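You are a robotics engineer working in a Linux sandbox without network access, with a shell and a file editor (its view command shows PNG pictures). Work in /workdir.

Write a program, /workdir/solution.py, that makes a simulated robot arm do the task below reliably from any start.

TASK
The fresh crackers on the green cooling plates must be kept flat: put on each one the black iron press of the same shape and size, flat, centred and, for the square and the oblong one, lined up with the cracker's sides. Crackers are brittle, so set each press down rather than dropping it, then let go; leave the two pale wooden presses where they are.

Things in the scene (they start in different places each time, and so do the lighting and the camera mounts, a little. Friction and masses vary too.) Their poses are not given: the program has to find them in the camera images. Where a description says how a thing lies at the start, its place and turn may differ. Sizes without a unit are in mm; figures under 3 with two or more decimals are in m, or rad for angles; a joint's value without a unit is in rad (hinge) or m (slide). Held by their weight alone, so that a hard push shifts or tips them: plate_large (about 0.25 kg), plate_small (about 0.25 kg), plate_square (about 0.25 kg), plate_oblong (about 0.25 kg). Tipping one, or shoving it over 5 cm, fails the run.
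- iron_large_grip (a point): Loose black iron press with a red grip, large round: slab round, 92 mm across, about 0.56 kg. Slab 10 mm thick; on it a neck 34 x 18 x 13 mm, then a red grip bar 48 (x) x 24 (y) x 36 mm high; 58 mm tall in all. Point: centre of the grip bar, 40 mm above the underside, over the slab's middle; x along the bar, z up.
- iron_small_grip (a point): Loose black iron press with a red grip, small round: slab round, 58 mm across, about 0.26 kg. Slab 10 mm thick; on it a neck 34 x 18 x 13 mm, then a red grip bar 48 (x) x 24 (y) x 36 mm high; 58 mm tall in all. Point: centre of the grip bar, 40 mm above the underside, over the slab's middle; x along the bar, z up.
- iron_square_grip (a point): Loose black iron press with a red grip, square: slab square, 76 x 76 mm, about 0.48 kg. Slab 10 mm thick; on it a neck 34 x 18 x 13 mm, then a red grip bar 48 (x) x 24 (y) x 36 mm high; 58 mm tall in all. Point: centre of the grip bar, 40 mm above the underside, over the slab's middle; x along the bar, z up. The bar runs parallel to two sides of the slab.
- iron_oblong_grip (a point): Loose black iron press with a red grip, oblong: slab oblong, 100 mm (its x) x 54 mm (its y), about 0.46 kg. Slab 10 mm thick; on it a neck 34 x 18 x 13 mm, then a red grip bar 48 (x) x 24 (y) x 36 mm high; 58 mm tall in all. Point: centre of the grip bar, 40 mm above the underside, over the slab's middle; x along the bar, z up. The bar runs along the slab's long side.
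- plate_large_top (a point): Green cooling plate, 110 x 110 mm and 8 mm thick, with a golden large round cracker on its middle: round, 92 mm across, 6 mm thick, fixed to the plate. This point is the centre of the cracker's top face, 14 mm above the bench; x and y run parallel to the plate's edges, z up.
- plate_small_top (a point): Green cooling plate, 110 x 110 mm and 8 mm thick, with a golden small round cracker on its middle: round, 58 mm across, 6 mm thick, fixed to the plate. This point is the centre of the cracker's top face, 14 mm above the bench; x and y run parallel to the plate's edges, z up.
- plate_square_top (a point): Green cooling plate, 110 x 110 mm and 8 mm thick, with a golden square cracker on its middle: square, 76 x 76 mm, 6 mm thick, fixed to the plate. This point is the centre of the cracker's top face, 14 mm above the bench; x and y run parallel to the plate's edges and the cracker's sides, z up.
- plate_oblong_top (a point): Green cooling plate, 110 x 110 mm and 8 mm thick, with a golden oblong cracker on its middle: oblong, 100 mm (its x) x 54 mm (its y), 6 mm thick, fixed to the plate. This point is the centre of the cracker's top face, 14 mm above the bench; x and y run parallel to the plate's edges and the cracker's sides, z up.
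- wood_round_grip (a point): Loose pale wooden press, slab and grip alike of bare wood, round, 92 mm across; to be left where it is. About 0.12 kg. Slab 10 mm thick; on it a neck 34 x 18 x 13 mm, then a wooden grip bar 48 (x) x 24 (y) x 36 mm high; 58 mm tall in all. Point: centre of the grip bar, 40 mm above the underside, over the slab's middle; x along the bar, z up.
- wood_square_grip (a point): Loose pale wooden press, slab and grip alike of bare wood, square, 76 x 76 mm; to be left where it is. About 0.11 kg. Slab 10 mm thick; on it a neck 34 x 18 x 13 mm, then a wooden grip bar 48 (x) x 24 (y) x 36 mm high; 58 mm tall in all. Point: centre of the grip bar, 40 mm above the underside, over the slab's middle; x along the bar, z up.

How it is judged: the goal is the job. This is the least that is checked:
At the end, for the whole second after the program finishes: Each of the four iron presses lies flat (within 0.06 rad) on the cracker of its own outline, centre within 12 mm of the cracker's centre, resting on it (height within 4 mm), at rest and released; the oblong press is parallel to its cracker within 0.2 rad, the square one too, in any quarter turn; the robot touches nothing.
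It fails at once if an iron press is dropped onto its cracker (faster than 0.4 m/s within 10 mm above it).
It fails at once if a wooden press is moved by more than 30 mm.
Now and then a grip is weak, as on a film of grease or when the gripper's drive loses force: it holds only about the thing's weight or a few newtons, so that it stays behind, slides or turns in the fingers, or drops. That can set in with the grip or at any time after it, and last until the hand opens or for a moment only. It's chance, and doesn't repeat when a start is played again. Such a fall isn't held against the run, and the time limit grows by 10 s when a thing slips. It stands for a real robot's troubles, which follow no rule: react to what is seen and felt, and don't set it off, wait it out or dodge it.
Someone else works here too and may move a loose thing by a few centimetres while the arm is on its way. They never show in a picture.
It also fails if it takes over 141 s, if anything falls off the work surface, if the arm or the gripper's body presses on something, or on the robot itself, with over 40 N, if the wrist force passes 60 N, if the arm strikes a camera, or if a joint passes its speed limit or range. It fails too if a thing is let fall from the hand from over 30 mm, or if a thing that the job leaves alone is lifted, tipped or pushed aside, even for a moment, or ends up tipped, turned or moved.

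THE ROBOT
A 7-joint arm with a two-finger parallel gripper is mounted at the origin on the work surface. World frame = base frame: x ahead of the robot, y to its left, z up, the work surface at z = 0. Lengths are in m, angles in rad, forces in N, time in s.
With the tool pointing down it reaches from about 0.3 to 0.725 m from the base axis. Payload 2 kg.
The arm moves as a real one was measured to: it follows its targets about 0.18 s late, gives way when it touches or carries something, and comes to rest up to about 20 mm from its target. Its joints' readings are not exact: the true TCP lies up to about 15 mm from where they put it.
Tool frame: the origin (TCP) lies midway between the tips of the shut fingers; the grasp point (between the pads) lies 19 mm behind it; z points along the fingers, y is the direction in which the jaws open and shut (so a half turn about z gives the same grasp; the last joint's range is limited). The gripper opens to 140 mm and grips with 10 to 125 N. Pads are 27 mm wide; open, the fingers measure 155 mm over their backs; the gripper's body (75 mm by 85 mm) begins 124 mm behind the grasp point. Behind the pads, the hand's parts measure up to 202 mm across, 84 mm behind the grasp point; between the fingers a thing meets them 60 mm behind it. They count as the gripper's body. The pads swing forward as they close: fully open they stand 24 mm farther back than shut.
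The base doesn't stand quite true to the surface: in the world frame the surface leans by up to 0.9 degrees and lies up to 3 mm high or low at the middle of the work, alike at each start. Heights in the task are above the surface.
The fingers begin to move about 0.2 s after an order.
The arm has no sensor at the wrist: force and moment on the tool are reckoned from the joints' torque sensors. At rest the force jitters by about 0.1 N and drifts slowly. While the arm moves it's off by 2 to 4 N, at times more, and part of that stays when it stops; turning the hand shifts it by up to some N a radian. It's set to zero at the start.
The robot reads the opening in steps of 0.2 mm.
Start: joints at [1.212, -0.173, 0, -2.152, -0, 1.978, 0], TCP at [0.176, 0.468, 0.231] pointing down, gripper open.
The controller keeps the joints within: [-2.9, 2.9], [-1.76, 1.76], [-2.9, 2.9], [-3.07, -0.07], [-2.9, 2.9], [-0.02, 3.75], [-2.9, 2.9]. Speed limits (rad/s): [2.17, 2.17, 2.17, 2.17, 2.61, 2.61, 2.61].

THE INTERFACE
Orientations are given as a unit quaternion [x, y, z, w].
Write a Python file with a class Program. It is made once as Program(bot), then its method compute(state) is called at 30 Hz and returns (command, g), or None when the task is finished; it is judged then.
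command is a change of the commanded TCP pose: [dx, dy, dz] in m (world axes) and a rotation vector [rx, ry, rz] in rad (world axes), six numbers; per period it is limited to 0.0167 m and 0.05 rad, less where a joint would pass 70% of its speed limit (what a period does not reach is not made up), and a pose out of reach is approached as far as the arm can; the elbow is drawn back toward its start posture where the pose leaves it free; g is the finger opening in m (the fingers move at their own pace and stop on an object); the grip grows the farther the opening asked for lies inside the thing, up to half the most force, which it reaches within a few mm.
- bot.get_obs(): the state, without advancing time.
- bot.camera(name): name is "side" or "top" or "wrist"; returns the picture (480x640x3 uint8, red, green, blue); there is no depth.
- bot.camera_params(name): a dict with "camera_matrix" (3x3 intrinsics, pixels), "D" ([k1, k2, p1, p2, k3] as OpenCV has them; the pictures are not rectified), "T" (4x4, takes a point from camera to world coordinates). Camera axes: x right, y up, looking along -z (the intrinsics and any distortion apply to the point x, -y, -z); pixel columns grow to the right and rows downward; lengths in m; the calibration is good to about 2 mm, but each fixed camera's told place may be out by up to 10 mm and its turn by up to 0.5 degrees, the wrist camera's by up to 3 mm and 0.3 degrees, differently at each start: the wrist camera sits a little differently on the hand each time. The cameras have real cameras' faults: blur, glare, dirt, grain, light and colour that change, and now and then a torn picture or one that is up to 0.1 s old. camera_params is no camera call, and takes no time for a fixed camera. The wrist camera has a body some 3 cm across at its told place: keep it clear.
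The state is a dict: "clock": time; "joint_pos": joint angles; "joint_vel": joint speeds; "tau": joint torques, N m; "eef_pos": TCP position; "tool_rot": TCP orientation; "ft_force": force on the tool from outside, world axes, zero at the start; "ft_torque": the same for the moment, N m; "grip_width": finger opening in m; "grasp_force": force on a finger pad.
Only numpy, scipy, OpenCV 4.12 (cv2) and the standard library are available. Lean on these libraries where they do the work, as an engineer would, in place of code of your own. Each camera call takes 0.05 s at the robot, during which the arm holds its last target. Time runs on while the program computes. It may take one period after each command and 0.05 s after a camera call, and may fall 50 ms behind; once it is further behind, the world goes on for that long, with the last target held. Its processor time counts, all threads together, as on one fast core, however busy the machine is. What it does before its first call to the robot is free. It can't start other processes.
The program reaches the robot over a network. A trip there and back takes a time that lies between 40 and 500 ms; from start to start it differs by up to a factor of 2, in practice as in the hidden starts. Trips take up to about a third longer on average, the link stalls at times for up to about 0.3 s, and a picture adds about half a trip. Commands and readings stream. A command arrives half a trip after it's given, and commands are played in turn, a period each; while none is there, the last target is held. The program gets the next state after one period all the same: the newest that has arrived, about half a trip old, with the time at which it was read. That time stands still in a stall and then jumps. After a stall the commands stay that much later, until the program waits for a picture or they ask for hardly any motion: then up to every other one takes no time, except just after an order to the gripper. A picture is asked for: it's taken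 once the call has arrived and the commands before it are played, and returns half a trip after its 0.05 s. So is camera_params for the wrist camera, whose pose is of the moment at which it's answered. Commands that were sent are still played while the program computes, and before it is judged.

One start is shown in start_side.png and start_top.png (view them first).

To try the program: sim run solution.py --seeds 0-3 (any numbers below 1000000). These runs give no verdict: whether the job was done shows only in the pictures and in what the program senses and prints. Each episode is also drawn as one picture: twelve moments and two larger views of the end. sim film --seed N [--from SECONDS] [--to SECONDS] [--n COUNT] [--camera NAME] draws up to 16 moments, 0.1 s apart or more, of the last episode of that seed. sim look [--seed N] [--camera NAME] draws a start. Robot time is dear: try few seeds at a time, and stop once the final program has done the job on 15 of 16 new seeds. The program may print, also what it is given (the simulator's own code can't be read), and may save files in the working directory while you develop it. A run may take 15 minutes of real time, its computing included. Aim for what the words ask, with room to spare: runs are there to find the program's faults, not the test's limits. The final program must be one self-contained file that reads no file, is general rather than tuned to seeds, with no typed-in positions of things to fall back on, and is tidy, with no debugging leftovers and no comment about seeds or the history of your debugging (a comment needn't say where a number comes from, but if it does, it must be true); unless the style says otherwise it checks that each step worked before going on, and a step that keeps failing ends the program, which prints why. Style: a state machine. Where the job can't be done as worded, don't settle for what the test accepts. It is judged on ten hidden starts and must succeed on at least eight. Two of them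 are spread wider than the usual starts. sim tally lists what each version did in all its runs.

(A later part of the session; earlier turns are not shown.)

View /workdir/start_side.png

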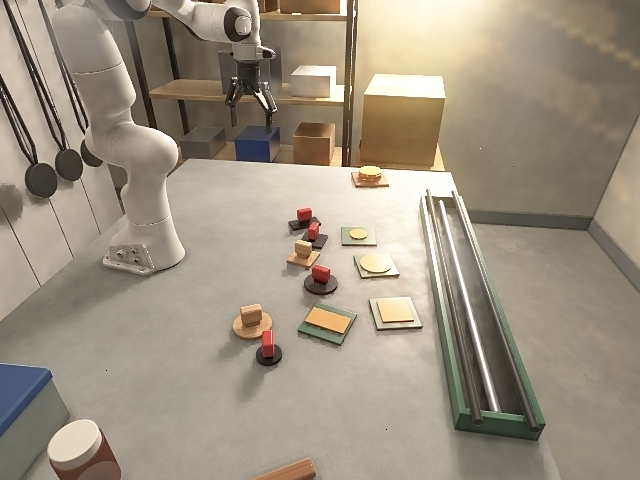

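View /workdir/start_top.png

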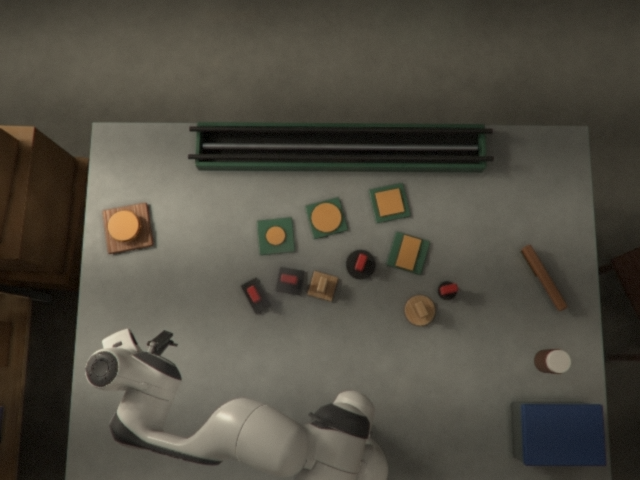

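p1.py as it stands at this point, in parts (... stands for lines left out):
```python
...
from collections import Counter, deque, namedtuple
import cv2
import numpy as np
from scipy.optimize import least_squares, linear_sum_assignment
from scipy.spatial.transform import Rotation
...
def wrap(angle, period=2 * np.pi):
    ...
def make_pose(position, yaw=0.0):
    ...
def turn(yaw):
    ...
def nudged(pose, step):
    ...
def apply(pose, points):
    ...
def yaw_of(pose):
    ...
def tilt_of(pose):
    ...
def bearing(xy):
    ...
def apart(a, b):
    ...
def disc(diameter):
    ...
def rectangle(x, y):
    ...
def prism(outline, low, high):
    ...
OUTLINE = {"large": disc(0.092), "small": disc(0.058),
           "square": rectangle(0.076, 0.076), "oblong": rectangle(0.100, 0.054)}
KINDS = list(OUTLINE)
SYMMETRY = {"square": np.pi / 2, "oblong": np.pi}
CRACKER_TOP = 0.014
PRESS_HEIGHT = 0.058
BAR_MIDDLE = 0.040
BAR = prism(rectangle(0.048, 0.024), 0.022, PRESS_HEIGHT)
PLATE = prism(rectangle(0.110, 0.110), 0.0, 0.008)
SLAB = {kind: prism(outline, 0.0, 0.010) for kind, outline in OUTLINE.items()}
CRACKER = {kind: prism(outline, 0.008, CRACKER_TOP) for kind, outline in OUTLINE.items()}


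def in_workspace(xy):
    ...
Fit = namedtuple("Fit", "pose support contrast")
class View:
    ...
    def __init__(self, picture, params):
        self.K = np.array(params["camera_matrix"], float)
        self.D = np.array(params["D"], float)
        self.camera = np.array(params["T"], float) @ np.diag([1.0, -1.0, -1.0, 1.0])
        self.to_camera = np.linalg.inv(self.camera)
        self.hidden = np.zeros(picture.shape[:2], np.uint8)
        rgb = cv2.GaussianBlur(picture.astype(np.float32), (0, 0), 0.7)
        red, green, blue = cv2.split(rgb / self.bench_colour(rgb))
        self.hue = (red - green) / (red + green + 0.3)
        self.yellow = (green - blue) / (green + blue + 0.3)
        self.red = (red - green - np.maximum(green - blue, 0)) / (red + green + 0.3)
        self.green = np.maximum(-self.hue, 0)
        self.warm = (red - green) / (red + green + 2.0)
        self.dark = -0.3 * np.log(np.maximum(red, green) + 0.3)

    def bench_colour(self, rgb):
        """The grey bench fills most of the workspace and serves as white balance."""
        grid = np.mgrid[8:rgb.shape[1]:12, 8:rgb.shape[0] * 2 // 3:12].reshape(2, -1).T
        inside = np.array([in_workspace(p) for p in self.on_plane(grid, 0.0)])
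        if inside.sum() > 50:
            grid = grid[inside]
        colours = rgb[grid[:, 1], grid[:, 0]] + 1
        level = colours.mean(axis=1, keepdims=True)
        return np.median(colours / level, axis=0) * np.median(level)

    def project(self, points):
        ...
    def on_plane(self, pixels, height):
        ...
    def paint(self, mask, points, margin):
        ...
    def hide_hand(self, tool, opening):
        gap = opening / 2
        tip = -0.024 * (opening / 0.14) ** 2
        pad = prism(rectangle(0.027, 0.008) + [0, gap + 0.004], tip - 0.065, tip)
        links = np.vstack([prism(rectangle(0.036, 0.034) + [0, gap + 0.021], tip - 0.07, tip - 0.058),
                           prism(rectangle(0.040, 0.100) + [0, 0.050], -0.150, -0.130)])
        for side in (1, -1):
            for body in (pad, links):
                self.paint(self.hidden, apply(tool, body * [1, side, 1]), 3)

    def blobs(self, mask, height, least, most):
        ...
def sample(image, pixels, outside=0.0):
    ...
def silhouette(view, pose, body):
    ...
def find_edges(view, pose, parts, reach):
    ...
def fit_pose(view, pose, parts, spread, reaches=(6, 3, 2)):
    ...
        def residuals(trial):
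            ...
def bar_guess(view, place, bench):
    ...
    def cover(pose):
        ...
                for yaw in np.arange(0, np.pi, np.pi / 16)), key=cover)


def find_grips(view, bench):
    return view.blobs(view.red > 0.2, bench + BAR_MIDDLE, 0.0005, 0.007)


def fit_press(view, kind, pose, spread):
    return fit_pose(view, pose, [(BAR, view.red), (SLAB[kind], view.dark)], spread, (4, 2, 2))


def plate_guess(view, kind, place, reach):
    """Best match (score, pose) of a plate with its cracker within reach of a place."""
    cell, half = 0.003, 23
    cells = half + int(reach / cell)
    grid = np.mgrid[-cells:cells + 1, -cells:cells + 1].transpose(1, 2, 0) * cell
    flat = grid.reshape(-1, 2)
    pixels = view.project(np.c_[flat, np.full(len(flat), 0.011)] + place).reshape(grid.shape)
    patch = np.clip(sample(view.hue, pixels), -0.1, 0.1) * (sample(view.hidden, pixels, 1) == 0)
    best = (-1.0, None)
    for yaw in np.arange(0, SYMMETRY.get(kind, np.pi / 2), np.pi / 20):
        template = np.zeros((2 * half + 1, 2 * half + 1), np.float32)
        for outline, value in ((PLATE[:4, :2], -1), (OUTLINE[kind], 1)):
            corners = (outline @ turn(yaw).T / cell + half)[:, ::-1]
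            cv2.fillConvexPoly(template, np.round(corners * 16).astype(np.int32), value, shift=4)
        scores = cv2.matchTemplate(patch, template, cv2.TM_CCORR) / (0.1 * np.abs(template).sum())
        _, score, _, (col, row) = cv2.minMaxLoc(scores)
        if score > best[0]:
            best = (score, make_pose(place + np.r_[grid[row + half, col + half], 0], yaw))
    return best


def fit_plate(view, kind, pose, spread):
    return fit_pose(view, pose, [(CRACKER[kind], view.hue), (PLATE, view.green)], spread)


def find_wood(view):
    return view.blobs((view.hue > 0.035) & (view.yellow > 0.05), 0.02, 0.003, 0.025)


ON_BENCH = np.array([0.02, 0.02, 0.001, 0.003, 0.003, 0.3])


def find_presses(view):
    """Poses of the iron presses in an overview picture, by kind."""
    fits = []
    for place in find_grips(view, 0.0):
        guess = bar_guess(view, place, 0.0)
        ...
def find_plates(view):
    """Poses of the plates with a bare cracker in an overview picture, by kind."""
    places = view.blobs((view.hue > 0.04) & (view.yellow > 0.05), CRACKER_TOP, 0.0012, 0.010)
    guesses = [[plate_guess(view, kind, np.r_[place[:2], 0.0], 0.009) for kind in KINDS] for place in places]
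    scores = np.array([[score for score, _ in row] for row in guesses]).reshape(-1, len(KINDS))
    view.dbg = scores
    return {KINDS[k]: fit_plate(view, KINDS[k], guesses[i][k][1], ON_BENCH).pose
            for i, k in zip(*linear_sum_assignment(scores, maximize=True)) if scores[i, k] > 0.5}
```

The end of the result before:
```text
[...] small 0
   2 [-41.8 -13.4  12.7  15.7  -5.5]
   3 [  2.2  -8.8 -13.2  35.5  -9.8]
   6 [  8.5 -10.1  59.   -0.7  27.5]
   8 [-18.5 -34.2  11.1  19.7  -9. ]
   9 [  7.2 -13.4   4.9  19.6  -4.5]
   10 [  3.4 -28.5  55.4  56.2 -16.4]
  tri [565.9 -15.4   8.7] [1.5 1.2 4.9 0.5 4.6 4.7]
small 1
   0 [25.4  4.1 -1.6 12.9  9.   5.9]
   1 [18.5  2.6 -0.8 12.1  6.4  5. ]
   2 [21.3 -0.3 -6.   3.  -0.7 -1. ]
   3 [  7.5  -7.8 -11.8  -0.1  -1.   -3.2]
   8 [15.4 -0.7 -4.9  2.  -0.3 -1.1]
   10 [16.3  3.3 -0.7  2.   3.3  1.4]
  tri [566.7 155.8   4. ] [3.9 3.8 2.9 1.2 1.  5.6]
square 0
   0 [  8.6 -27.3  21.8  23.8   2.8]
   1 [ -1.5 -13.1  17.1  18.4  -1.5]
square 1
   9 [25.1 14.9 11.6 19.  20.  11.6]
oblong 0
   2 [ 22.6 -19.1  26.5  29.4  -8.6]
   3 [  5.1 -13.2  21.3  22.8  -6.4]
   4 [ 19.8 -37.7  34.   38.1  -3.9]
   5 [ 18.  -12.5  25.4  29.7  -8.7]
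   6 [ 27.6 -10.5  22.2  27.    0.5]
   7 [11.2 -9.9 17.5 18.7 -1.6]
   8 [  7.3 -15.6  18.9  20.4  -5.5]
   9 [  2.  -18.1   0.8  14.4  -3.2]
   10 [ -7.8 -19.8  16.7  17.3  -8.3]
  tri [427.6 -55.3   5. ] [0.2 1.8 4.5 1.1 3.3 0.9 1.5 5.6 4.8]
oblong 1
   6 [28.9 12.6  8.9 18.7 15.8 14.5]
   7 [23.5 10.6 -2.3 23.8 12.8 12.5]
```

```bash
cd /workdir; python3 - <<'E'
s=open('p1.py').read()
a=s.index("        self.hue = (red - green)"); b=s.index("    def bench_colour")
s=s[:a]+'''        # Colour ratios ignore shadows and serve for finding things.
        hue = (red - green) / (red + green + 0.3)
        yellow = np.maximum((green - blue) / (green + blue + 0.3), 0)
        self.red = hue - yellow
        self.gold = np.clip((hue + yellow) / 0.16, 0, 1) * np.clip(yellow / 0.06, 0, 1)
        self.green = np.clip(-hue / 0.08, 0, 1) * (1 - self.gold)
        # Colour differences keep a blurred edge in its place and serve for fitting.
        self.red_edge = 0.4 * (red - green)
        self.gold_edge = 0.3 * (red - 0.5 * (green + blue))
        self.green_edge = 0.7 * np.maximum(green - red, 0)
        self.dark_edge = -0.3 * np.log(np.maximum(red, green) + 0.3)

'''+s[b:]
s=s.replace("BAR = prism(rectangle(0.048, 0.024), 0.022, PRESS_HEIGHT)","BAR = prism(rectangle(0.047, 0.023), 0.023, 0.057)  # a little undersize: its edges are rounded")
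s=s.replace("view.red > 0.2,","view.red > 0.13,").replace("[(BAR, view.red), (SLAB[kind], view.dark)], spread, (4, 2, 2))","[(BAR, view.red_edge), (SLAB[kind], view.dark_edge)], spread, reaches)")
s=s.replace("def fit_press(view, kind, pose, spread):","def fit_press(view, kind, pose, spread, reaches=(4, 2, 2)):")
s=s.replace("np.clip(sample(view.hue, pixels), -0.1, 0.1) *","(sample(view.gold, pixels) - sample(view.green, pixels)) *").replace("(0.1 * np.abs(template).sum())","np.abs(template).sum()")
s=s.replace("[(CRACKER[kind], view.hue), (PLATE, view.green)]","[(CRACKER[kind], view.gold_edge), (PLATE, view.green_edge)]")
s=s.replace("(view.hue > 0.035) & (view.yellow > 0.05), 0.02,","view.gold > 0.55, 0.02,").replace("(view.hue > 0.04) & (view.yellow > 0.05), CRACKER_TOP, 0.0012, 0.010","view.gold > 0.7, CRACKER_TOP, 0.0012, 0.011")
s=s.replace("prism(rectangle(0.040, 0.100) + [0, 0.050], -0.150, -0.130)","prism(rectangle(0.036, 0.080) + [0, 0.040], -0.165, -0.135)")
open('p1.py','w').write(s)
E
python3 t1.py | grep -v '\[0. 0.\]'
cat > p2.py <<'E'


class Layout:
    """Where things are: roughly from the overview, exactly once the wrist camera has seen them."""

    def __init__(self):
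        self.rough, self.exact = {}, {}

    def pose(self, *name):
        if name in self.exact:
            return self.exact[name]
        shifts = [pose[:2, 3] - self.rough[seen][:2, 3] for seen, pose in self.exact.items()]
        shifts = [shift for shift in shifts if np.linalg.norm(shift) < 0.07] or [np.zeros(2)]
        return make_pose(np.r_[np.median(shifts, axis=0), 0]) @ self.rough[name]

    def tall_things(self, but):
        return [(name[0], self.pose(*name)[:2, 3]) for name in self.rough
                if name[0] != "plate" and name != ("press", but)]

    def bench(self, xy):
        """Height of the bench in the arm's readings, from the plates measured near a place."""
        plates = [pose for name, pose in self.exact.items() if name[0] == "plate"]
        weights = [1 / (1 + np.sum((pose[:2, 3] - xy) ** 2) / 0.2 ** 2) for pose in plates]
        return np.average([0.0] + [pose[2, 3] for pose in plates], weights=[0.2] + weights)

    def measure_plate(self, view, kind, reach, least_match):
        place = self.pose("plate", kind)[:2, 3]
        match, guess = plate_guess(view, kind, np.r_[place, self.bench(place)], reach)
        if match < least_match:
            return None
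        fit = fit_plate(view, kind, guess, HEIGHT_FREE)
        if fit.support.min() < 0.55:
            return None
        self.exact["plate", kind] = make_pose(fit.pose[:3, 3], yaw_of(fit.pose))
        return self.exact["plate", kind]

    def measure_press(self, view, kind, reach, height, spread):
        """Pick a press out from the grips near its last place, by outline and by nearness."""
        last = self.pose("press", kind)
        fits = []
        for place in find_grips(view, height):
            if np.linalg.norm(place[:2] - last[:2, 3]) < reach:
                guess = bar_guess(view, place, height)
                fits.append([fit_press(view, other, guess, spread) for other in KINDS])
        scores = [[fit.support.prod() - 3 * min(apart(fit.pose, self.pose("press", other)), 0.1)
                   for fit, other in zip(row, KINDS)] for row in fits]
        DBG('   scores', np.round(scores, 2).tolist())
        for i, k in zip(*linear_sum_assignment(np.reshape(scores, (-1, len(KINDS))), maximize=True)):
            fit = fits[i][k]
            if KINDS[k] == kind and fit.support[0] > 0.5 and fit.support[1] > 0.25:
                DBG('   press', fit.pose[:3, 3], yaw_of(fit.pose), tilt_of(fit.pose), fit.support, height)
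                self.exact["press", kind] = fit.pose
                return fit.pose
        return None


# -------------------------------------------------------------------- motion

PERIOD = 1 / 30
FLIP = np.diag([1.0, -1.0, -1.0, 1.0])  # the hand frame is the tool frame with z turned up
OPEN = 0.066
REACH = (0.30, 0.725)


def coordinates(pose):
    """A hand pose as x, y, z, lean about world x and y, and yaw."""
    axis = np.array([-pose[1, 2], pose[0, 2], 0.0])
    lean = axis / np.sinc(tilt_of(pose) / np.pi)
    upright = Rotation.from_rotvec(-lean).as_matrix() @ pose[:3, :3]
    return np.r_[pose[:3, 3], lean[:2], yaw_of(upright)]


def attitude(coords):
    return Rotation.from_rotvec([coords[3], coords[4], 0]) * Rotation.from_rotvec([0, 0, coords[5]])


def twist(pose):
    """How far the last joint is turned from its middle at a hand pose."""
    return wrap(yaw_of(pose) - bearing(pose[:2, 3]))


def levelled(pose, least_tilt):
    """The pose with a tilt too small to be trusted taken out."""
    if tilt_of(pose) > least_tilt:
        return pose
    return make_pose(apply(pose, [0, 0, BAR_MIDDLE]) - [0, 0, BAR_MIDDLE], yaw_of(pose))


def route_cost(start, end, bend, things):
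    """Length of a bent route, plus a charge for leaving the reach or passing over tall things."""
    u = np.linspace(0, 1, 25)[:, None]
    path = start + u * (end - start) + 4 * u * (1 - u) * bend
    length = np.linalg.norm(np.diff(path, axis=0), axis=1).sum()
    radius = np.linalg.norm(path[1:], axis=1)
    cost = length + 100 * np.abs(radius - np.clip(radius, *REACH)).max()
    for sort, place in things:
        overlap = max(1 - np.linalg.norm(path - place, axis=1).min() / 0.12, 0)
        cost += overlap * (1.5 if sort == "wood" else 0.7)
    return cost


class PressLost(Exception):
    pass


class Arm:
    """Smooth moves of the hand. The moves are generators that yield one command a period."""

    def __init__(self, state):
        self.state = state
        self.goal = coordinates(self.hand())
        self.sent = self.goal.copy()
        self.trim = np.zeros(6)
        self.past_goals = deque([self.goal.copy()], maxlen=13)
        self.readings = deque([state], maxlen=6)
        self.opening = OPEN
        self.holding = False

    def update(self, state):
        if state["clock"] > self.readings[-1]["clock"]:
            self.readings.append(state)
        self.state = state

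    def hand(self):
        tool = make_pose(self.state["eef_pos"])
        tool[:3, :3] = Rotation.from_quat(self.state["tool_rot"]).as_matrix()
        return tool @ FLIP

    def lift_force(self):
        return np.mean([state["ft_force"][2] for state in self.readings])

    def speed(self):
        first, last = self.readings[0], self.readings[-1]
        return np.linalg.norm(np.subtract(last["eef_pos"], first["eef_pos"])) / max(last["clock"] - first["clock"], PERIOD)

    def error(self):
        error = self.goal - coordinates(self.hand())
        error[5] = wrap(error[5])
        return error

    def step(self, trimming=True):
        """Send the goal, trimmed against sag and friction on the axes where it stands still."""
        self.past_goals.append(self.goal.copy())
        if trimming:
            still = np.ptp(self.past_goals, axis=0) < [0.002, 0.002, 0.002, 0.01, 0.01, 0.01]
            if still[:2].all():
                limit = np.array([0.025, 0.025, 0.025, 0.06, 0.06, 0.06])
                self.trim = np.clip(self.trim + 1.8 * PERIOD * still * self.error(), -limit, limit)
        target = self.goal + self.trim
        command = np.r_[(target - self.sent)[:3], (attitude(target) * attitude(self.sent).inv()).as_rotvec()]
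        self.sent = target
        yield command, self.opening
        if self.holding and self.state["grip_width"] < 0.015:
            raise PressLost

    def wait(self, seconds, until=lambda: False, trimming=False):
        for _ in range(round(seconds / PERIOD)):
            yield from self.step(trimming)
            if until():
                return True
        return False

    def settle(self, tolerance, patience=1.5):
        yield from self.wait(0.3, trimming=True)
        yield from self.wait(patience, lambda: np.abs(self.error()[:3]).max() < tolerance, trimming=True)
        yield from self.wait(1.0, lambda: self.speed() < 0.008)

    def move(self, pose, speed=0.42, bend=(0.0, 0.0), until=lambda: False):
        """Go to a hand pose; returns True if 'until' cut the move short."""
        start, end = self.goal.copy(), coordinates(pose)
        end[5] = bearing(end) + wrap(end[5] - bearing(end))
        bend = np.r_[bend, np.zeros(4)]

        def at(phase):
            u = (1 - np.cos(np.pi * phase)) / 2
            return start + u * (end - start) + 4 * u * (1 - u) * bend

        path = at(np.linspace(0, 1, 41)[:, None])
        rates = 40 * np.diff(path, axis=0)
        swing = 40 * np.diff(bearing(path.T))
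        pace = np.linalg.norm(rates[:, :3], axis=1).max()
        seconds = max(pace / speed, np.sqrt(2 * pace), np.linalg.norm(rates[:, 3:], axis=1).max() / 1.3,
                      np.abs(swing).max() / 1.0, np.abs(rates[:, 5] - swing).max() / 1.4, 0.2)
        for phase in np.linspace(0, 1, int(seconds / PERIOD) + 2)[1:]:
            self.goal = at(phase)
            yield from self.step()
            if until():
                return True
        return False

    def rise(self, height):
        pose = make_pose([self.goal[0], self.goal[1], max(height, self.goal[2])])
        pose[:3, :3] = attitude(self.goal).as_matrix()
        if height > self.goal[2] + 0.005:
            yield from self.move(pose, speed=0.2)

    def set_down(self, pose):
        """Lower to a hand pose, the last part slowly, until the load is borne; True if it is."""
        free = self.lift_force()
        yield from self.move(make_pose([0, 0, 0.016]) @ pose, 0.12, until=lambda: self.lift_force() > free + 8)
        while self.goal[2] > pose[2, 3] - 0.035:
            if self.lift_force() > free + 5:
                yield from self.wait(0.35)
                if self.lift_force() > free + 5 and self.speed() < 0.008:
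                    return True
            self.goal[2] -= 0.018 * PERIOD
            yield from self.step()
        return False


# ------------------------------------------------------------- state machine

GRASP = make_pose([0, 0, 0.026])  # the hand in the frame of the press that it grips
HOVER = 0.095                     # hand height over a press's underside while aiming
CARRY = 0.120                     # hand height over the bench while travelling
TIME_LIMIT = 141.0
MOST_FAILURES = 4


class GiveUp(Exception):
    pass


class Program:
    """Each state is a generator method: it yields commands and returns the next state."""

    def __init__(self, bot):
        self.bot = bot
        self.arm = Arm(bot.get_obs())
        self.wrist = bot.camera_params("wrist")
        self.home = self.arm.hand()
        self.hand_eye = np.linalg.inv(self.home) @ self.wrist["T"]
        self.layout = Layout()
        self.todo = list(KINDS)
        self.failures = Counter()
        self.kind = None      # the press being worked on
        self.askew = False    # whether it may lie otherwise than flat on the bench
        self.origin = None    # the hand pose at which it was gripped
        self.gripped = None   # its pose in the hand as seen just after gripping
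        self.target = None    # the hand pose at which to set it down
        self.reviews = 0
        self.machine = self.run()

    def compute(self, state):
        self.arm.update(state)
        return next(self.machine, None)

    def run(self):
        state = self.survey
        while state:
            DBG(round(self.arm.state["clock"], 1), state.__name__, self.kind, 'err', self.arm.error() * 1000, 'F', round(self.arm.lift_force(), 1), round(self.arm.state["grip_width"], 4), round(self.arm.state["grasp_force"], 1))
            try:
                state = yield from state()
            except PressLost:
                state = self.recover
            except GiveUp as reason:
                print(f"Stopped: {reason}. Not placed: {', '.join(self.todo)}.")
                return
        print("All four presses lie on their crackers.")

    def failed(self, what):
        message = f"{self.kind} press: {what}" if self.kind else what
        print(message)
        self.failures[message] += 1
        if self.failures[message] >= MOST_FAILURES and not self.arm.holding:
            raise GiveUp(f"{message}, {self.failures[message]} times")

    def look(self, camera="wrist"):
        picture = self.bot.camera(camera)
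        if camera != "wrist":
            return View(picture, self.bot.camera_params(camera))
        self.arm.update(self.bot.get_obs())
        hand = self.arm.hand()
        view = View(picture, dict(self.wrist, T=hand @ self.hand_eye))
        view.hide_hand(hand @ FLIP, self.arm.state["grip_width"])
        return view

    def above(self, xy, yaw, height=CARRY):
        return make_pose([xy[0], xy[1], self.layout.bench(xy) + height], yaw)

    def travel(self, pose):
        """Take the empty hand to a pose, clear of all things and round the arm's base."""
        yield from self.arm.rise(self.layout.bench(self.arm.goal[:2]) + HOVER)
        middle = (self.arm.goal[:2] + pose[:2, 3]) / 2
        yield from self.arm.move(pose, bend=middle * max(0.36 / np.linalg.norm(middle) - 1, 0))
        yield from self.arm.settle(0.012)

    def grasp_pose(self):
        """Of the two grasps a half turn apart, the one that suits the last joint."""
        press = levelled(self.layout.pose("press", self.kind), 0.1)
        now = twist(self.arm.hand())
        grasps = [press @ GRASP @ make_pose([0, 0, 0], yaw) for yaw in (0, np.pi)]
        return min(grasps, key=lambda pose: abs(twist(pose)) + 0.25 * abs(twist(pose) - now))

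    def spot_press(self, view, reach):
        bench = self.layout.bench(self.layout.pose("press", self.kind)[:2, 3])
        if self.askew:
            return self.layout.measure_press(view, self.kind, reach, bench + CRACKER_TOP / 2, ASKEW)
        return self.layout.measure_press(view, self.kind, reach, bench, NEAR_BENCH)

    def press_in_hand(self, view, guess, spread):
        """The held press's pose in the hand, or None if it is not seen there."""
        hand = self.arm.hand()
        fit = fit_press(view, self.kind, hand @ guess, spread, (9, 4, 2))
        DBG('   held', coordinates(np.linalg.inv(hand) @ fit.pose) * 1000, fit.support)
        return np.linalg.inv(hand) @ fit.pose if fit.support[0] > 0.4 else None

    def survey(self):
        """Find all presses and plates from the top, or failing that with the raised wrist camera."""
        rough = self.layout.rough
        tries = sum(self.failures.values())
        if tries:
            angle = (0.0, 0.5, -0.5)[tries - 1]
            yield from self.travel(self.above(turn(angle) @ [0.66, 0], angle, 0.30))
        view = self.look("wrist" if tries else "top")
        for sort, found in (("press", find_presses(view)), ("plate", find_plates(view))):
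            for kind, pose in found.items():
                for name in [name for name in rough if apart(rough[name], pose) < 0.05]:
                    del rough[name]
                rough[sort, kind] = pose
        for number, place in enumerate(find_wood(view)):
            if all(apart(make_pose(place), pose) > 0.05 for pose in rough.values()):
                rough["wood", (tries, number)] = make_pose(place)
        if all((sort, kind) in rough for sort in ("press", "plate") for kind in KINDS):
            return self.choose
        self.failed("not all presses and plates were found")
        return self.survey

    def choose(self):
        yield from self.arm.step()
        if not self.todo:
            return self.review
        self.kind = min(self.todo, key=lambda kind: apart(self.layout.pose("press", kind), self.arm.hand()))
        self.askew = False
        return self.approach

    def approach(self):
        self.arm.opening = OPEN
        yield from self.travel(self.grasp_pose() @ make_pose([0, 0, HOVER - GRASP[2, 3]]))
        return self.aim

    def aim(self):
        """Measure the press from just above it, and the plates that are in sight."""
        view = self.look()
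        hand = self.arm.hand()
        for kind in self.todo:
            if apart(self.layout.pose("plate", kind), hand) < 0.3:
                self.layout.measure_plate(view, kind, 0.05, 0.6)
        if self.spot_press(view, 0.11) is None:
            self.failed("not found under the hand")
            return self.search
        grasp = self.grasp_pose()
        hover = grasp @ make_pose([0, 0, HOVER - GRASP[2, 3]])
        if apart(hover, hand) > 0.02 or abs(wrap(yaw_of(hover) - yaw_of(hand))) > 0.3:
            self.failures[self.kind, "aim"] += 1
            if self.failures[self.kind, "aim"] % 4 == 0:
                self.failed("the hand does not get over it")
            return self.approach
        self.origin = grasp
        yield from self.arm.move(grasp @ make_pose([0, 0, 0.05]))
        return self.descend

    def descend(self):
        """Lower the open fingers round the grip, and check that it is still between them."""
        arm = self.arm
        free = arm.lift_force()
        if (yield from arm.move(self.origin, 0.07, until=lambda: arm.lift_force() > free + 7)):
            yield from arm.rise(self.origin[2, 3] + HOVER - GRASP[2, 3])
            self.failed("the fingers met something on the way down")
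            return self.approach
        yield from arm.settle(0.003, patience=0.7)
        if self.spot_press(self.look(), 0.06) is None or apart(self.grasp_pose(), arm.hand()) > 0.015:
            self.failed("not between the fingers")
            return self.approach
        grasp = self.grasp_pose()
        DBG('   grasp off', coordinates(np.linalg.inv(arm.hand()) @ grasp) * 1000)
        if apart(grasp, arm.hand()) > 0.005:
            self.origin[:2, 3] = grasp[:2, 3]
            yield from arm.move(self.origin)
            yield from arm.settle(0.003, patience=0.7)
        return self.grip

    def grip(self):
        arm = self.arm
        arm.opening = 0.0
        yield from arm.wait(2.0, lambda: arm.state["grasp_force"] > 20 or arm.state["grip_width"] < 0.026)
        yield from arm.wait(0.25)
        self.gripped = self.press_in_hand(self.look(), np.linalg.inv(GRASP), JUST_GRIPPED)
        if not 0.020 < arm.state["grip_width"] < 0.029 or self.gripped is None:
            yield from self.let_go()
            self.failed("the fingers did not close on its grip")
            return self.approach
        arm.holding = True
        return self.lift

    def lift(self):
        """Lift the press and check that it came along; if it slid, put it back and grip anew."""
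        arm = self.arm
        yield from arm.rise(self.layout.bench(self.origin[:2, 3]) + CARRY)
        yield from arm.settle(0.015)
        held = self.press_in_hand(self.look(), self.gripped, IN_FINGERS)
        if held is None or np.linalg.norm(held[:3, 3] - self.gripped[:3, 3]) > 0.010:
            self.failed("slid in the fingers")
            return self.put_back
        return self.carry

    def placing_yaw(self, press_yaw):
        """The yaw for the press on its cracker that takes the least turning of the last joint."""
        plate = self.layout.pose("plate", self.kind)
        easy = bearing(plate[:2, 3]) + np.clip(wrap(press_yaw - bearing(plate[:2, 3])), -0.8, 0.8)
        if self.kind not in SYMMETRY:
            return easy
        return easy + wrap(yaw_of(plate) - easy, SYMMETRY[self.kind])

    def carry(self):
        """Carry the press to a place beside its plate from which the wrist camera sees the plate."""
        start = self.arm.goal[:2]
        plate = self.layout.pose("plate", self.kind)[:2, 3]
        yaw = self.placing_yaw(self.arm.goal[5])
        things = self.layout.tall_things(but=self.kind)
        routes = []
        for offset in ((0.08, 0), (0.06, 0.07), (0.06, -0.07), (0.02, 0.10), (0.02, -0.10), (0, 0.11), (0, -0.11)):
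            end = plate + turn(yaw) @ offset
            end *= min(REACH[1] / np.linalg.norm(end), 1)
            shortfall = np.linalg.norm(end - plate - turn(yaw) @ offset)
            across = turn(bearing(end - start))[:, 1]
            routes += [(route_cost(start, end, across * bulge, things) + 30 * shortfall, end, across * bulge)
                       for bulge in np.linspace(-0.16, 0.16, 9)]
        _, end, bend = min(routes, key=lambda route: route[0])
        yield from self.arm.move(self.above(end, yaw), 0.32, bend)
        yield from self.arm.settle(0.012)
        return self.sight

    def sight(self):
        """Measure the plate and the held press in one picture, and bring the press over the cracker."""
        view = self.look()
        hand = self.arm.hand()
        held = self.press_in_hand(view, self.gripped, IN_FINGERS)
        held = self.gripped if held is None else levelled(held, 0.08)
        for body in (SLAB[self.kind], BAR):
            view.paint(view.hidden, apply(hand @ held, body), 3)
        plate = self.layout.measure_plate(view, self.kind, 0.07, 0.3)
        if plate is None:
            self.failed("its plate was not found")
            return self.put_back
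        DBG('   plate', plate[:3, 3], yaw_of(plate))
        yaw = yaw_of(hand @ held)
        if self.kind in SYMMETRY:
            yaw += wrap(yaw_of(plate) - yaw, SYMMETRY[self.kind])
        self.target = make_pose(plate[:3, 3] + [0, 0, CRACKER_TOP], yaw) @ np.linalg.inv(held)
        yield from self.arm.move(make_pose([0, 0, self.arm.goal[2] - self.target[2, 3]]) @ self.target, 0.25)
        yield from self.arm.wait(0.4, trimming=True)
        return self.lower

    def lower(self):
        if not (yield from self.arm.set_down(self.target)):
            self.failed("no cracker was felt under it")
            return self.put_back
        DBG('   contact', coordinates(np.linalg.inv(self.target) @ self.arm.hand()) * 1000)
        self.layout.exact["press", self.kind] = self.arm.hand() @ self.gripped
        yield from self.let_go()
        return self.inspect

    def let_go(self):
        arm = self.arm
        arm.holding = False
        arm.opening = OPEN
        if not (yield from arm.wait(3.0, lambda: arm.state["grip_width"] > OPEN - 0.02)):
            raise GiveUp("the fingers do not open")

    def misplacement(self, press, plate):
        """How far a press is off its cracker, as a share of what is accepted."""
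        kind = self.kind
        turned = abs(wrap(yaw_of(press) - yaw_of(plate), SYMMETRY[kind])) if kind in SYMMETRY else 0
        DBG('   PLACED', kind, (press[:3, 3] - plate[:3, 3]) * 1000, round(turned, 3), round(tilt_of(press), 3))
        return max(apart(press, plate) / 0.007, turned / 0.12, tilt_of(press) / 0.12)

    def plate_under(self, view, press, guess, spread):
        for body in (SLAB[self.kind], BAR):
            view.paint(view.hidden, apply(press, body), 1)
        fit = fit_pose(view, guess, [(PLATE, view.green_edge)], spread, (9, 4, 2))
        DBG('   under', fit.pose[:3, 3], fit.support)
        return fit.pose if fit.support[0] > 0.5 else None

    def inspect(self):
        """Look from above whether the press lies centred and lined up on its plate."""
        yield from self.arm.rise(self.layout.pose("plate", self.kind)[2, 3] + CARRY)
        yield from self.arm.settle(0.012)
        view = self.look()
        plate = self.layout.pose("plate", self.kind)
        self.askew = True
        press = self.layout.measure_press(view, self.kind, 0.06, plate[2, 3] + CRACKER_TOP, ON_CRACKER)
        if press is not None:
            plate = self.plate_under(view, press, plate, ON_BENCH)
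        if press is None or plate is None or self.misplacement(press, plate) > 1:
            self.failed("not seen to lie true on its cracker")
            return self.approach
        self.todo.remove(self.kind)
        return self.choose

    def put_back(self):
        arm = self.arm
        height = self.layout.bench(self.origin[:2, 3]) + CARRY
        yield from arm.rise(height)
        yield from arm.move(make_pose([0, 0, height - self.origin[2, 3]]) @ self.origin, 0.3)
        if not (yield from arm.set_down(self.origin)):
            raise GiveUp(f"no support was felt under the {self.kind} press, which is still held")
        yield from self.let_go()
        self.failed("had to be put back")
        return self.approach

    def recover(self):
        """The press has left the fingers: expect it under the hand."""
        self.askew = True
        hand = self.arm.hand()
        self.layout.exact["press", self.kind] = self.above(hand[:2, 3], yaw_of(hand), 0.0)
        yield from self.let_go()
        self.failed("slipped from the fingers")
        return self.search

    def search(self):
        """Look for the press from higher up."""
        place = self.layout.pose("press", self.kind)[:2, 3]
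        radius = np.clip(np.linalg.norm(place) + 0.06, 0.4, 0.7)
        yield from self.travel(self.above(turn(bearing(place)) @ [radius, 0], bearing(place), 0.2))
        if self.spot_press(self.look(), 0.35) is None:
            self.failed("not found upright anywhere near")
            return self.search
        return self.approach

    def review(self):
        """Draw back and check from the top that no press has been disturbed since it was placed."""
        yield from self.travel(self.home)
        view = self.look("top")
        return None
E
python3 - <<'E'
s=open('/workdir/p1.py').read()
s=s.replace("ON_BENCH = np.array([0.02, 0.02, 0.001, 0.003, 0.003, 0.3])\n",'''# How far a first guess may be out, along and about the thing's own x, y and z.
ON_BENCH = np.array([0.02, 0.02, 0.0005, 0.003, 0.003, 0.3])
NEAR_BENCH = np.array([0.02, 0.02, 0.001, 0.005, 0.005, 0.3])
HEIGHT_FREE = np.array([0.02, 0.02, 0.01, 0.003, 0.003, 0.3])
ON_CRACKER = np.array([0.02, 0.02, 0.0003, 0.005, 0.005, 0.3])
ASKEW = np.array([0.02, 0.02, 0.0015, 0.05, 0.05, 0.3])
JUST_GRIPPED = np.array([0.01, 0.005, 0.0005, 0.003, 0.003, 0.02])
IN_FINGERS = np.array([0.01, 0.001, 0.01, 0.002, 0.02, 0.005])
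''')
open('/workdir/p1.py','w').write(s)
E
cat p1.py p2.py > src.py
cat > tail.py <<'E'

import pickle, time, os
np.set_printoptions(precision=4, suppress=True, linewidth=200)
_L=[]
def DBG(*a):
    _L.append(' '.join(str(np.round(x,1 if np.abs(x).max()>1.001 else 4)) if isinstance(x,np.ndarray) else (f'{x:.3f}' if isinstance(x,float) else str(x)) for x in a))
_P=Program
_fit=fit_pose
def fit_pose(view,pose,parts,*a):
    f=_fit(view,pose,parts,*a); view.fits.append((f.pose,[p[0] for p in parts],f.support)); return f
_vi=View.__init__
def _init(s,pic,par):
    _vi(s,pic,par); s.fits=[]; s.raw=(pic,par)
View.__init__=_init
class Program(_P):
    def __init__(s,bot):
        s.log=[];s.pics=[];super().__init__(bot)
    def failed(s,w):
        DBG('FAILED',w); print(round(s.arm.state['clock'],1),end=' '); super().failed(w)
    def look(s,camera="wrist"):
        v=super().look(camera); DBG('   pic',len(s.pics)); s.pics.append((camera,*v.raw,s.arm.state,v.fits,s.kind)); return v
    def dump(s):
        n='d/r%d'%(time.time()*10%1000000); pickle.dump((s.log,s.pics),open(n+'.pkl','wb')); open(n+'.txt','w').write('\n'.join(_L)+'\n'); print(n)
        print('\n'.join(l for l in _L if 'PLACED' in l))
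    def compute(s,st):
        try: r=super().compute(st)
        except Exception: s.dump(); raise
        s.log.append((st,s.arm.goal.copy(),s.arm.trim.copy(),s.arm.opening))
        if r is None or len(s.log)==3300: s.dump()
        return r
E
cat src.py tail.py > dev.py; sim run dev.py --seeds 1; cat d/r*.txt
```

```text
1 4 4 7 [0.53 0.55 0.47 0.42] [0.15 0.18 0.19 0.25] [0.72 0.82 0.87 0.29 0.81 0.51 0.46] [0.13 0.04 0.34 0.08 0.29 0.09 0.04] [0.01 0.19 0.16]
2 4 4 7 [0.73 0.71 0.63 0.68] [0.32 0.21 0.31 0.18] [0.73 0.84 0.72 0.76 0.32 0.47 0.51 0.16] [0.21 0.27 0.16 0.04 0.08 0.03 0.11 0.  ] [0.02 0.17 0.18]
3 4 4 7 [0.62 0.73 0.62 0.63] [0.21 0.58 0.21 0.22] [0.67 0.74 0.77 0.85 0.3  0.47 0.51] [0.19 0.16 0.02 0.31 0.08 0.03 0.1 ] [0.01 0.17 0.18]
4 4 4 7 [0.48 0.62 0.68 0.67] [0.19 0.33 0.25 0.12] [0.75 0.68 0.66 0.83 0.31 0.46 0.52 0.14] [0.22 0.05 0.11 0.26 0.08 0.02 0.1  0.  ] [0.01 0.19 0.2 ]
5 4 4 7 [0.59 0.52 0.6  0.4 ] [0.3  0.09 0.19 0.18] [0.86 0.76 0.74 0.8  0.28 0.44 0.51] [0.32 0.25 0.14 0.02 0.07 0.01 0.09] [0.01 0.2  0.17]
6 4 4 7 [0.66 0.74 0.88 0.67] [0.37 0.28 0.14 0.21] [0.76 0.75 0.86 0.72 0.31 0.47 0.51 0.18] [0.01 0.22 0.3  0.12 0.08 0.   0.11 0.  ] [0.01 0.19 0.2 ]
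8 4 4 7 [0.72 0.75 0.67 0.74] [0.31 0.46 0.24 0.18] [0.77 0.83 0.75 0.72 0.3  0.46 0.51 0.15] [0.02 0.25 0.23 0.16 0.08 0.03 0.1  0.  ] [0.01 0.18 0.19]
9 4 4 7 [0.71 0.59 0.74 0.67] [0.49 0.27 0.08 0.24] [0.75 0.83 0.67 0.75 0.3  0.47 0.51 0.2 ] [0.04 0.25 0.11 0.23 0.08 0.01 0.11 0.  ] [0.01 0.19 0.19]
10 4 4 7 [0.54 0.43 0.34 0.56] [0.36 0.24 0.14 0.09] [0.87 0.78 0.81 0.76 0.29 0.44 0.43] [0.35 0.14 0.05 0.25 0.07 0.06 0.01] [0.01 0.18 0.19]
11 4 4 7 [0.72 0.58 0.67 0.66] [0.26 0.15 0.3  0.38] [0.85 0.73 0.76 0.77 0.3  0.51 0.46] [0.29 0.16 0.23 0.   0.08 0.1  0.02] [0.01 0.2  0.17]
12 3 4 5 [0.32 0.28 0.3  0.12] [0.18 0.09 0.08 0.04] [0.69 0.69 0.79 0.25 0.64 0.23] [0.12 0.01 0.33 0.06 0.26 0.01] [0.01 0.17 0.14]
13 4 4 7 [0.57 0.59 0.68 0.48] [0.39 0.2  0.09 0.27] [0.76 0.67 0.76 0.3  0.84 0.46 0.52 0.14] [0.23 0.14 0.03 0.08 0.28 0.04 0.1  0.  ] [0.01 0.18 0.17]
14 4 4 7 [0.29 0.63 0.74 0.74] [0.17 0.45 0.24 0.15] [0.78 0.82 0.88 0.76 0.31 0.47 0.52] [0.01 0.29 0.35 0.14 0.08 0.01 0.11] [0.01 0.17 0.16]
15 4 4 7 [0.66 0.71 0.67 0.63] [0.15 0.29 0.23 0.46] [0.75 0.72 0.71 0.85 0.29 0.48 0.46] [0.04 0.23 0.16 0.3  0.07 0.08 0.  ] [0.01 0.16 0.15]
16 4 4 7 [0.61 0.69 0.67 0.57] [0.26 0.1  0.42 0.25] [0.76 0.75 0.88 0.8  0.3  0.45 0.5 ] [0.   0.15 0.33 0.3  0.08 0.03 0.08] [0.01 0.17 0.16]
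17 4 4 7 [0.61 0.36 0.67 0.48] [0.26 0.28 0.14 0.19] [0.74 0.81 0.7  0.68 0.31 0.51 0.47] [0.04 0.27 0.24 0.16 0.08 0.1  0.01] [0.01 0.17 0.17]
18 4 4 7 [0.75 0.69 0.78 0.63] [0.48 0.09 0.25 0.3 ] [0.78 0.76 0.69 0.85 0.29 0.51 0.45] [0.01 0.23 0.13 0.29 0.07 0.1  0.03] [0.01 0.16 0.16]
19 4 4 7 [0.39 0.63 0.59 0.49] [0.16 0.11 0.42 0.21] [0.81 0.87 0.8  0.77 0.3  0.47 0.45] [0.29 0.32 0.01 0.14 0.08 0.08 0.02] [0.01 0.16 0.16]
20 4 4 7 [0.71 0.54 0.64 0.63] [0.13 0.24 0.33 0.21] [0.77 0.86 0.75 0.79 0.31 0.46 0.52] [0.02 0.34 0.13 0.26 0.08 0.02 0.1 ] [0.01 0.18 0.17]
21 4 4 7 [0.73 0.65 0.43 0.66] [0.17 0.31 0.17 0.24] [0.75 0.77 0.85 0.78 0.29 0.46 0.52 0.14] [0.16 0.25 0.3  0.   0.08 0.02 0.1  0.  ] [0.01 0.17 0.18]
22 4 4 7 [0.7  0.73 0.77 0.83] [0.24 0.22 0.19 0.46] [0.79 0.78 0.86 0.73 0.31 0.46 0.51 0.15] [0.26 0.01 0.31 0.15 0.08 0.02 0.1  0.  ] [0.01 0.17 0.18]
23 4 4 7 [0.71 0.59 0.67 0.27] [0.11 0.39 0.3  0.08] [0.68 0.76 0.77 0.83 0.31 0.47 0.45 0.18] [0.11 0.05 0.23 0.23 0.08 0.   0.07 0.  ] [0.01 0.18 0.18]
24 4 4 8 [0.73 0.69 0.6  0.64] [0.16 0.3  0.29 0.25] [0.72 0.72 0.86 0.67 0.3  0.46 0.51 0.19 0.15] [0.23 0.   0.3  0.16 0.08 0.02 0.1  0.02 0.  ] [0.01 0.18 0.21]
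25 4 4 7 [0.73 0.68 0.49 0.64] [0.09 0.24 0.33 0.27] [0.74 0.79 0.86 0.76 0.32 0.5  0.47 0.17] [0.16 0.02 0.29 0.22 0.08 0.1  0.   0.  ] [0.01 0.18 0.19]
large top [ 0.522  -0.1021 -0.0001] 0.8722105810577412 [0.6787 0.0247 0.    ] 0.014697305209278517
       plate 2 0.33 [ 0.7041 -0.0067  0.007 ] 0.0 [1.     0.8333]
  press 3 [ 0.5437 -0.134   0.0002] 0.856 [0.9667 0.6591] [0.8259 0.4472]
  press 6 [ 0.5412 -0.1344  0.0044] 0.862 [0.7    0.6786] [0.6511 0.3914]
  press 7 [ 0.5422 -0.1326  0.003 ] 0.89 [0.898  0.7778] [0.6929 0.3786]
  press 8 [ 0.5425 -0.1338  0.0009] 0.857 [0.9167 0.6727] [0.7823 0.4113]
       plate 8 0.29 [ 0.7062 -0.0052  0.0013] -0.0 [1.     0.9333]
  press 9 [ 0.544  -0.1278  0.0021] 0.869 [0.95   0.6667] [0.9235 0.3678]
       plate 9 0.41 [ 0.7044 -0.0006  0.0083] -0.002 [1.     0.9688]
       plate 10 0.48 [ 0.6965 -0.0042  0.0089] 0.009 [1. 1.]
small top [ 0.5473  0.0128 -0.    ] 2.953712832279206 [ 0.5443  0.1811 -0.0001] 0.09473880489166606
       plate 0 0.89 [0.5711 0.1571 0.005 ] 0.075 [1.     0.9833]
       plate 1 0.9 [0.5702 0.1585 0.0047] 0.072 [1. 1.]
  press 2 [ 0.5682 -0.0175  0.0034] 2.903 [0.8333 0.7872] [0.7829 0.3708]
       plate 2 0.75 [ 0.5693  0.1547 -0.0012] 0.088 [1. 1.]
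  press 3 [ 0.5709 -0.0154 -0.0035] 2.919 [0.9833 0.7895] [0.86   0.4374]
       plate 3 0.6 [ 0.5687  0.1586 -0.0024] 0.092 [1. 1.]
  press 6 [ 0.5692 -0.0181  0.0008] 2.927 [0.7222 0.5909] [0.6023 0.2372]
  press 8 [ 0.5694 -0.0159 -0.0015] 2.913 [0.85   0.7917] [0.8186 0.3848]
       plate 8 0.9 [ 0.5674  0.1564 -0.    ] 0.085 [1. 1.]
  press 9 [ 0.5702 -0.01    0.0012] 2.917 [0.7119 0.9333] [0.6662 0.5558]
  press 10 [ 0.5619 -0.0185 -0.0088] 2.895 [0.9512 0.7   ] [0.8983 0.3851]
       plate 10 0.92 [0.5616 0.1555 0.002 ] 0.082 [1. 1.]
square top [ 0.42    0.3641 -0.0001] 0.3985863563332123 [ 0.6844 -0.1596 -0.0001] -0.02711524670448008
  press 0 [0.445  0.3454 0.0028] 0.373 [0.9333 0.6327] [0.8602 0.2912]
  press 1 [0.442  0.3467 0.0052] 0.369 [0.9074 0.4889] [0.8209 0.2507]
       plate 6 0.07 [ 0.7108 -0.1964  0.0024] -0.012 [0.1333 0.6   ]
       plate 9 0.85 [ 0.7074 -0.1878  0.0125] -0.046 [1.     0.9833]
oblong top [ 0.4091 -0.0276 -0.    ] 2.594662409092908 [ 0.4888 -0.3212 -0.0001] 0.0646599532524066
  press 2 [ 0.428  -0.0575 -0.0003] 2.572 [0.9833 0.6034] [0.9701 0.3007]
  press 3 [ 0.4275 -0.0557 -0.0005] 2.576 [0.9833 0.75  ] [0.9637 0.3825]
  press 4 [ 0.4316 -0.0608 -0.0043] 2.583 [0.8421 0.6792] [0.8171 0.3843]
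  press 5 [ 0.4301 -0.0573 -0.0005] 2.578 [0.9792 0.7273] [0.8562 0.3773]
  press 6 [ 0.4276 -0.0583  0.004 ] 2.576 [1.     0.6833] [0.9825 0.3564]
       plate 6 0.8 [ 0.5039 -0.3563  0.0131] 0.05 [1.     0.8298]
  press 7 [ 0.4273 -0.0561  0.0024] 2.58 [0.9833 0.65  ] [0.9703 0.3307]
       plate 7 0.78 [ 0.5047 -0.3534  0.0132] 0.055 [1.     0.8478]
seed 1: ran (74.25 s, 1.49 s of it while the program computed)
  peaks (forces smoothed over 0.04 s; joint_speed as a share of its limit): {'wrist_N': 10.49, 'joint_speed': 0.53}
  printed:
    All four presses lie on their crackers.
    d/r172509
       PLACED square [ 3.2  1.8 13.9] 0.005 0.005
       PLACED large [ 3.  -0.7 14. ] 0 0.006
       PLACED small [ 3.5 -2.4 13.6] 0 0.007
       PLACED oblong [ 2.1  0.4 14. ] 0.012 0.004
seed 1 drawn, picture: /workdir/pics/film_2_1.png
1 run
0.100 survey None err [ 0.0004  0.0009  0.001   0.0031 -0.0009  0.0003] F -0.000 0.140 0.000
   pic 0
0.100 choose None err [ 0.0004  0.0009  0.001   0.0031 -0.0009  0.0003] F -0.000 0.140 0.000
0.600 approach square err [-0.0007  0.001  -0.0023  0.0022  0.0055 -0.0026] F -0.000 0.140 0.000
2.500 aim square err [  3.6   5.1   3.1   9.6   4.  -22.8] F -0.900 0.066 0.000
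   pic 1
   scores [[-0.11, -0.28, 0.34, -0.12]]
   press [0.4423 0.3459 0.0008] 0.375 0.004 [0.9333 0.3902] 0.002
2.800 approach square err [  3.5   5.3   3.2   8.5   2.5 -21.5] F -1.000 0.066 0.000
3.700 aim square err [2.7 5.5 1.1 3.1 8.4 7.3] F -1.300 0.066 0.000
   pic 2
   scores [[-0.08, -0.26, 0.5, -0.21]]
   press [0.4416 0.3463 0.0015] 0.379 0.004 [0.9167 0.549 ] 0.002
4.300 descend square err [  3.9   3.5 -16.6   1.8   6.3   6.6] F -0.900 0.066 0.000
   pic 3
   scores [[-0.03, -0.3, 0.38, -0.18]]
   press [0.4406 0.3467 0.0008] 0.386 0.004 [0.9333 0.4062] 0.002
   grasp off [-3.5 -0.8  2.  -2.7 -2.5  6.5]
6.600 grip square err [-1.8 -2.4  2.8 -1.6 -3.3 -0.4] F 0.800 0.066 0.000
   pic 4
   held [ -2.1  -4.4 -25.9  -1.4  -0.4  -6. ] [0.9524 0.6061]
7.700 lift square err [-0.9 -3.   2.5 -6.2 -4.2  0.5] F 1.200 0.022 62.600
   pic 5
   held [ -2.3  -4.3 -24.3  -1.9 -14.6  -5.4] [0.8571 1.    ]
9.400 carry square err [  4.2   1.1   9.2 -11.6  -0.2  -9.2] F -4.800 0.022 62.300
12.300 sight square err [ 4.4  6.3  8.9 18.1  4.3  4.7] F -3.800 0.022 62.200
   pic 6
   held [ -2.3  -4.4 -24.3  -1.9 -14.5  -5.5] [0.7143 1.    ]
   plate [ 0.7023 -0.1884  0.0128] -0.050
13.600 lower square err [ 4.8  6.4  8.5  3.5  4.  10.6] F -4.200 0.022 62.200
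   contact [ 3.  -1.3 -4.4 -4.6 -6.6  0.9]
16.800 inspect square err [-2.1  1.3 -5.6  3.8  6.9 -0.3] F 2.400 0.049 0.000
   pic 7
   scores [[-0.12, -0.26, 0.42, -0.16]]
   press [ 0.7052 -0.1904  0.0267] -0.030 0.005 [0.7833 0.5417] 0.027
   under [ 0.7019 -0.1921  0.0128] [0.9348]
   PLACED square [ 3.2  1.8 13.9] 0.005 0.005
18.500 choose square err [ 4.4 -1.4 -1.7 -0.6  1.3 -0.7] F 0.800 0.066 0.000
18.600 approach large err [ 4.4 -1.4 -1.8 -0.6  1.4 -0.7] F 0.800 0.066 0.000
20.200 aim large err [  1.2  -1.5  -1.   -8.6 -24.9  39.5] F -1.000 0.066 0.000
   pic 8
   scores [[0.54, -0.3, -0.15, -0.17]]
   press [ 0.5424 -0.1292  0.0076] 0.858 0.006 [0.8833 0.62  ] 0.008
20.800 descend large err [ -0.9  -1.8 -11.8  -8.2 -23.   50.6] F -1.000 0.066 0.000
   pic 9
   scores [[0.64, -0.25, -0.18, -0.03]]
   press [ 0.543  -0.1264  0.0069] 0.846 0.005 [0.8448 0.7667] 0.008
   grasp off [  3.4   1.5  -0.5   1.6  -2.6 -15.8]
23.500 grip large err [ 0.4  0.8  0.3  3.  -0.5 -3.1] F 1.500 0.066 0.000
   pic 10
   held [  3.4  -5.  -26.1  -0.9  -0.4  -4.4] [0.8214 0.6129]
24.600 lift large err [-1.2  0.8 -0.4  5.2  1.2 -5.1] F 1.900 0.022 61.800
   pic 11
   held [  3.7  -4.9 -27.5  -1.2  -6.7  -4.3] [0.9286 1.    ]
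26.100 carry large err [-2.8  3.8 13.5 11.6 -0.2 -2.5] F -6.400 0.022 61.400
28.800 sight large err [-1.9  3.  -0.9 -5.5  7.7  0.2] F -8.000 0.022 61.300
   pic 12
   held [  3.5  -5.1 -27.9  -0.9  -6.6  -4.3] [0.8571 0.9355]
   plate [ 0.7016 -0.0018  0.0126] -0.002
30.200 lower large err [ 7.5 13.3 -0.5 19.5 18.2 37.5] F -5.200 0.022 61.300
   contact [ 2.4 -2.2 -3.9 -1.6 -3.8 -0.6]
33.600 inspect large err [ -4.4  -0.  -14.2  -1.7   8.5   0.7] F 2.100 0.048 0.000
   pic 13
   scores [[0.51, -0.3, -0.18, -0.17]]
   press [ 0.7041 -0.0036  0.0265] 0.787 0.006 [0.9167 0.5686] 0.027
   under [ 0.701  -0.0029  0.0124] [0.9808]
   PLACED large [ 3.  -0.7 14. ] 0 0.006
35.800 choose large err [ 4.8 -0.  -4.  -1.6 -6.   0.5] F 0.500 0.066 0.000
35.900 approach small err [ 4.8 -0.  -4.  -1.6 -5.9  0.5] F 0.500 0.066 0.000
37.600 aim small err [ -0.8   1.   -2.5  -4.4 -25.3 -39. ] F -0.500 0.066 0.000
   pic 14
   scores [[-0.28, 0.66, -0.27, -0.2]]
   press [ 0.5666 -0.0152  0.0063] 2.917 0.008 [0.8167 0.8125] 0.007
38.100 descend small err [ -2.9   1.1 -14.5  -4.2 -23.3 -62.7] F -0.300 0.066 0.000
   pic 15
   scores [[-0.27, 0.67, -0.3, -0.17]]
   press [ 0.5665 -0.0137  0.0052] 2.924 0.010 [0.8667 0.7755] 0.007
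   grasp off [-0.2  0.7  3.3 -3.5 -2.6 15.2]
41.400 grip small err [ 0.1 -0.9  4.5 -4.  -1.7  8.8] F 0.500 0.066 0.000
   pic 16
   held [  0.8  -4.  -26.2  -0.3  -1.2  -4.9] [1.     0.8929]
42.600 lift small err [-1.7 -1.5  3.8 -5.7  1.2  8.5] F 1.600 0.022 63.100
   pic 17
   held [  1.5  -4.1 -27.1  -0.6 -27.7  -5.5] [1. 1.]
44.300 carry small err [-3.4 -0.3 11.7 -2.7  4.  -1.4] F -2.400 0.022 62.700
46.000 sight small err [-2.   0.5  3.5 -2.2 -0.1 -3.3] F -3.400 0.022 62.700
   pic 18
   held [  1.5  -4.1 -26.9  -0.6 -27.   -5.3] [1. 1.]
   plate [0.5663 0.155  0.002 ] 0.090
47.500 lower small err [ 7.8  0.8  2.9 -3.6 13.  -3.7] F -2.500 0.022 62.700
   contact [ 2.   0.  -1.  -2.7 -4.2  0.5]
50.800 inspect small err [-2.2  0.7 -9.   4.2  6.9 -0.6] F 4.800 0.053 0.000
   pic 19
   scores [[-0.27, 0.79, -0.28, -0.18]]
   press [0.5696 0.1534 0.0159] 2.907 0.007 [0.8667 0.9167] 0.016
   under [0.5661 0.1558 0.0023] [0.9804]
   PLACED small [ 3.5 -2.4 13.6] 0 0.007
52.400 choose small err [ 0.6  2.9 -3.6  8.8 10.3  2.4] F -0.100 0.066 0.000
52.500 approach oblong err [ 0.7  2.9 -3.6  8.8 10.3  2.4] F 0.000 0.066 0.000
54.300 aim oblong err [  2.4  -3.2  -2.6  -7.  -21.4  27.2] F -0.400 0.066 0.000
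   pic 20
   scores [[-0.23, -0.04, -0.2, 0.55]]
   press [ 0.4261 -0.0563  0.0065] 2.579 0.007 [0.7667 0.7333] 0.008
55.000 descend oblong err [  0.4  -2.  -13.5  -3.4 -19.8   8.9] F -1.000 0.066 0.000
   pic 21
   scores [[-0.22, -0.08, -0.22, 0.54]]
   press [ 0.4256 -0.054   0.0055] 2.607 0.006 [0.9    0.6122] 0.008
   grasp off [-1.3  1.6 -0.4 -0.6 -0.5 27.3]
57.700 grip oblong err [ 0.4119 -0.2363  0.5802 -0.7613 -0.096  -0.5066] F 0.700 0.066 0.000
   pic 22
   held [ -1.6  -3.2 -26.4  -0.2  -0.6  12.4] [0.7368 0.6774]
58.800 lift oblong err [-1.8 -0.8 -0.3 -1.   5.  -0.7] F 1.500 0.022 63.700
   pic 23
   held [ -0.1  -3.1 -31.4  -0.3  -9.6  11.4] [0.95 1.  ]
60.400 carry oblong err [-2.5 -1.1 14.3 -5.3  3.   0.1] F -7.000 0.022 63.000
62.100 sight oblong err [4.3 0.9 9.7 9.5 6.  2.8] F -5.300 0.022 63.100
   pic 24
   held [ -0.1  -3.1 -31.3  -0.3 -10.5  10.8] [0.9 1. ]
   plate [ 0.5056 -0.3547  0.0111] 0.059
63.600 lower oblong err [6.6 4.4 9.9 9.6 1.6 2.8] F -5.900 0.022 63.000
   contact [ 1.8  0.3 -4.1  5.7 -7.8  2.3]
66.400 inspect oblong err [-3.6  0.3 -3.5 -5.6 14.4 -1.5] F 1.100 0.050 0.000
   pic 25
   scores [[-0.25, -0.19, -0.25, 0.42]]
   press [ 0.5057 -0.3554  0.025 ] 0.074 0.004 [0.9333 0.45  ] 0.025
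   under [ 0.5037 -0.3558  0.011 ] [0.9]
   PLACED oblong [ 2.1  0.4 14. ] 0.012 0.004
68.100 choose oblong err [ 3.5 -3.  -4.8  2.1  8.  -2.6] F -0.500 0.066 0.000
68.200 review oblong err [ 3.5 -3.  -4.8  2.1  8.  -2.5] F -0.500 0.066 0.000
   pic 26
```

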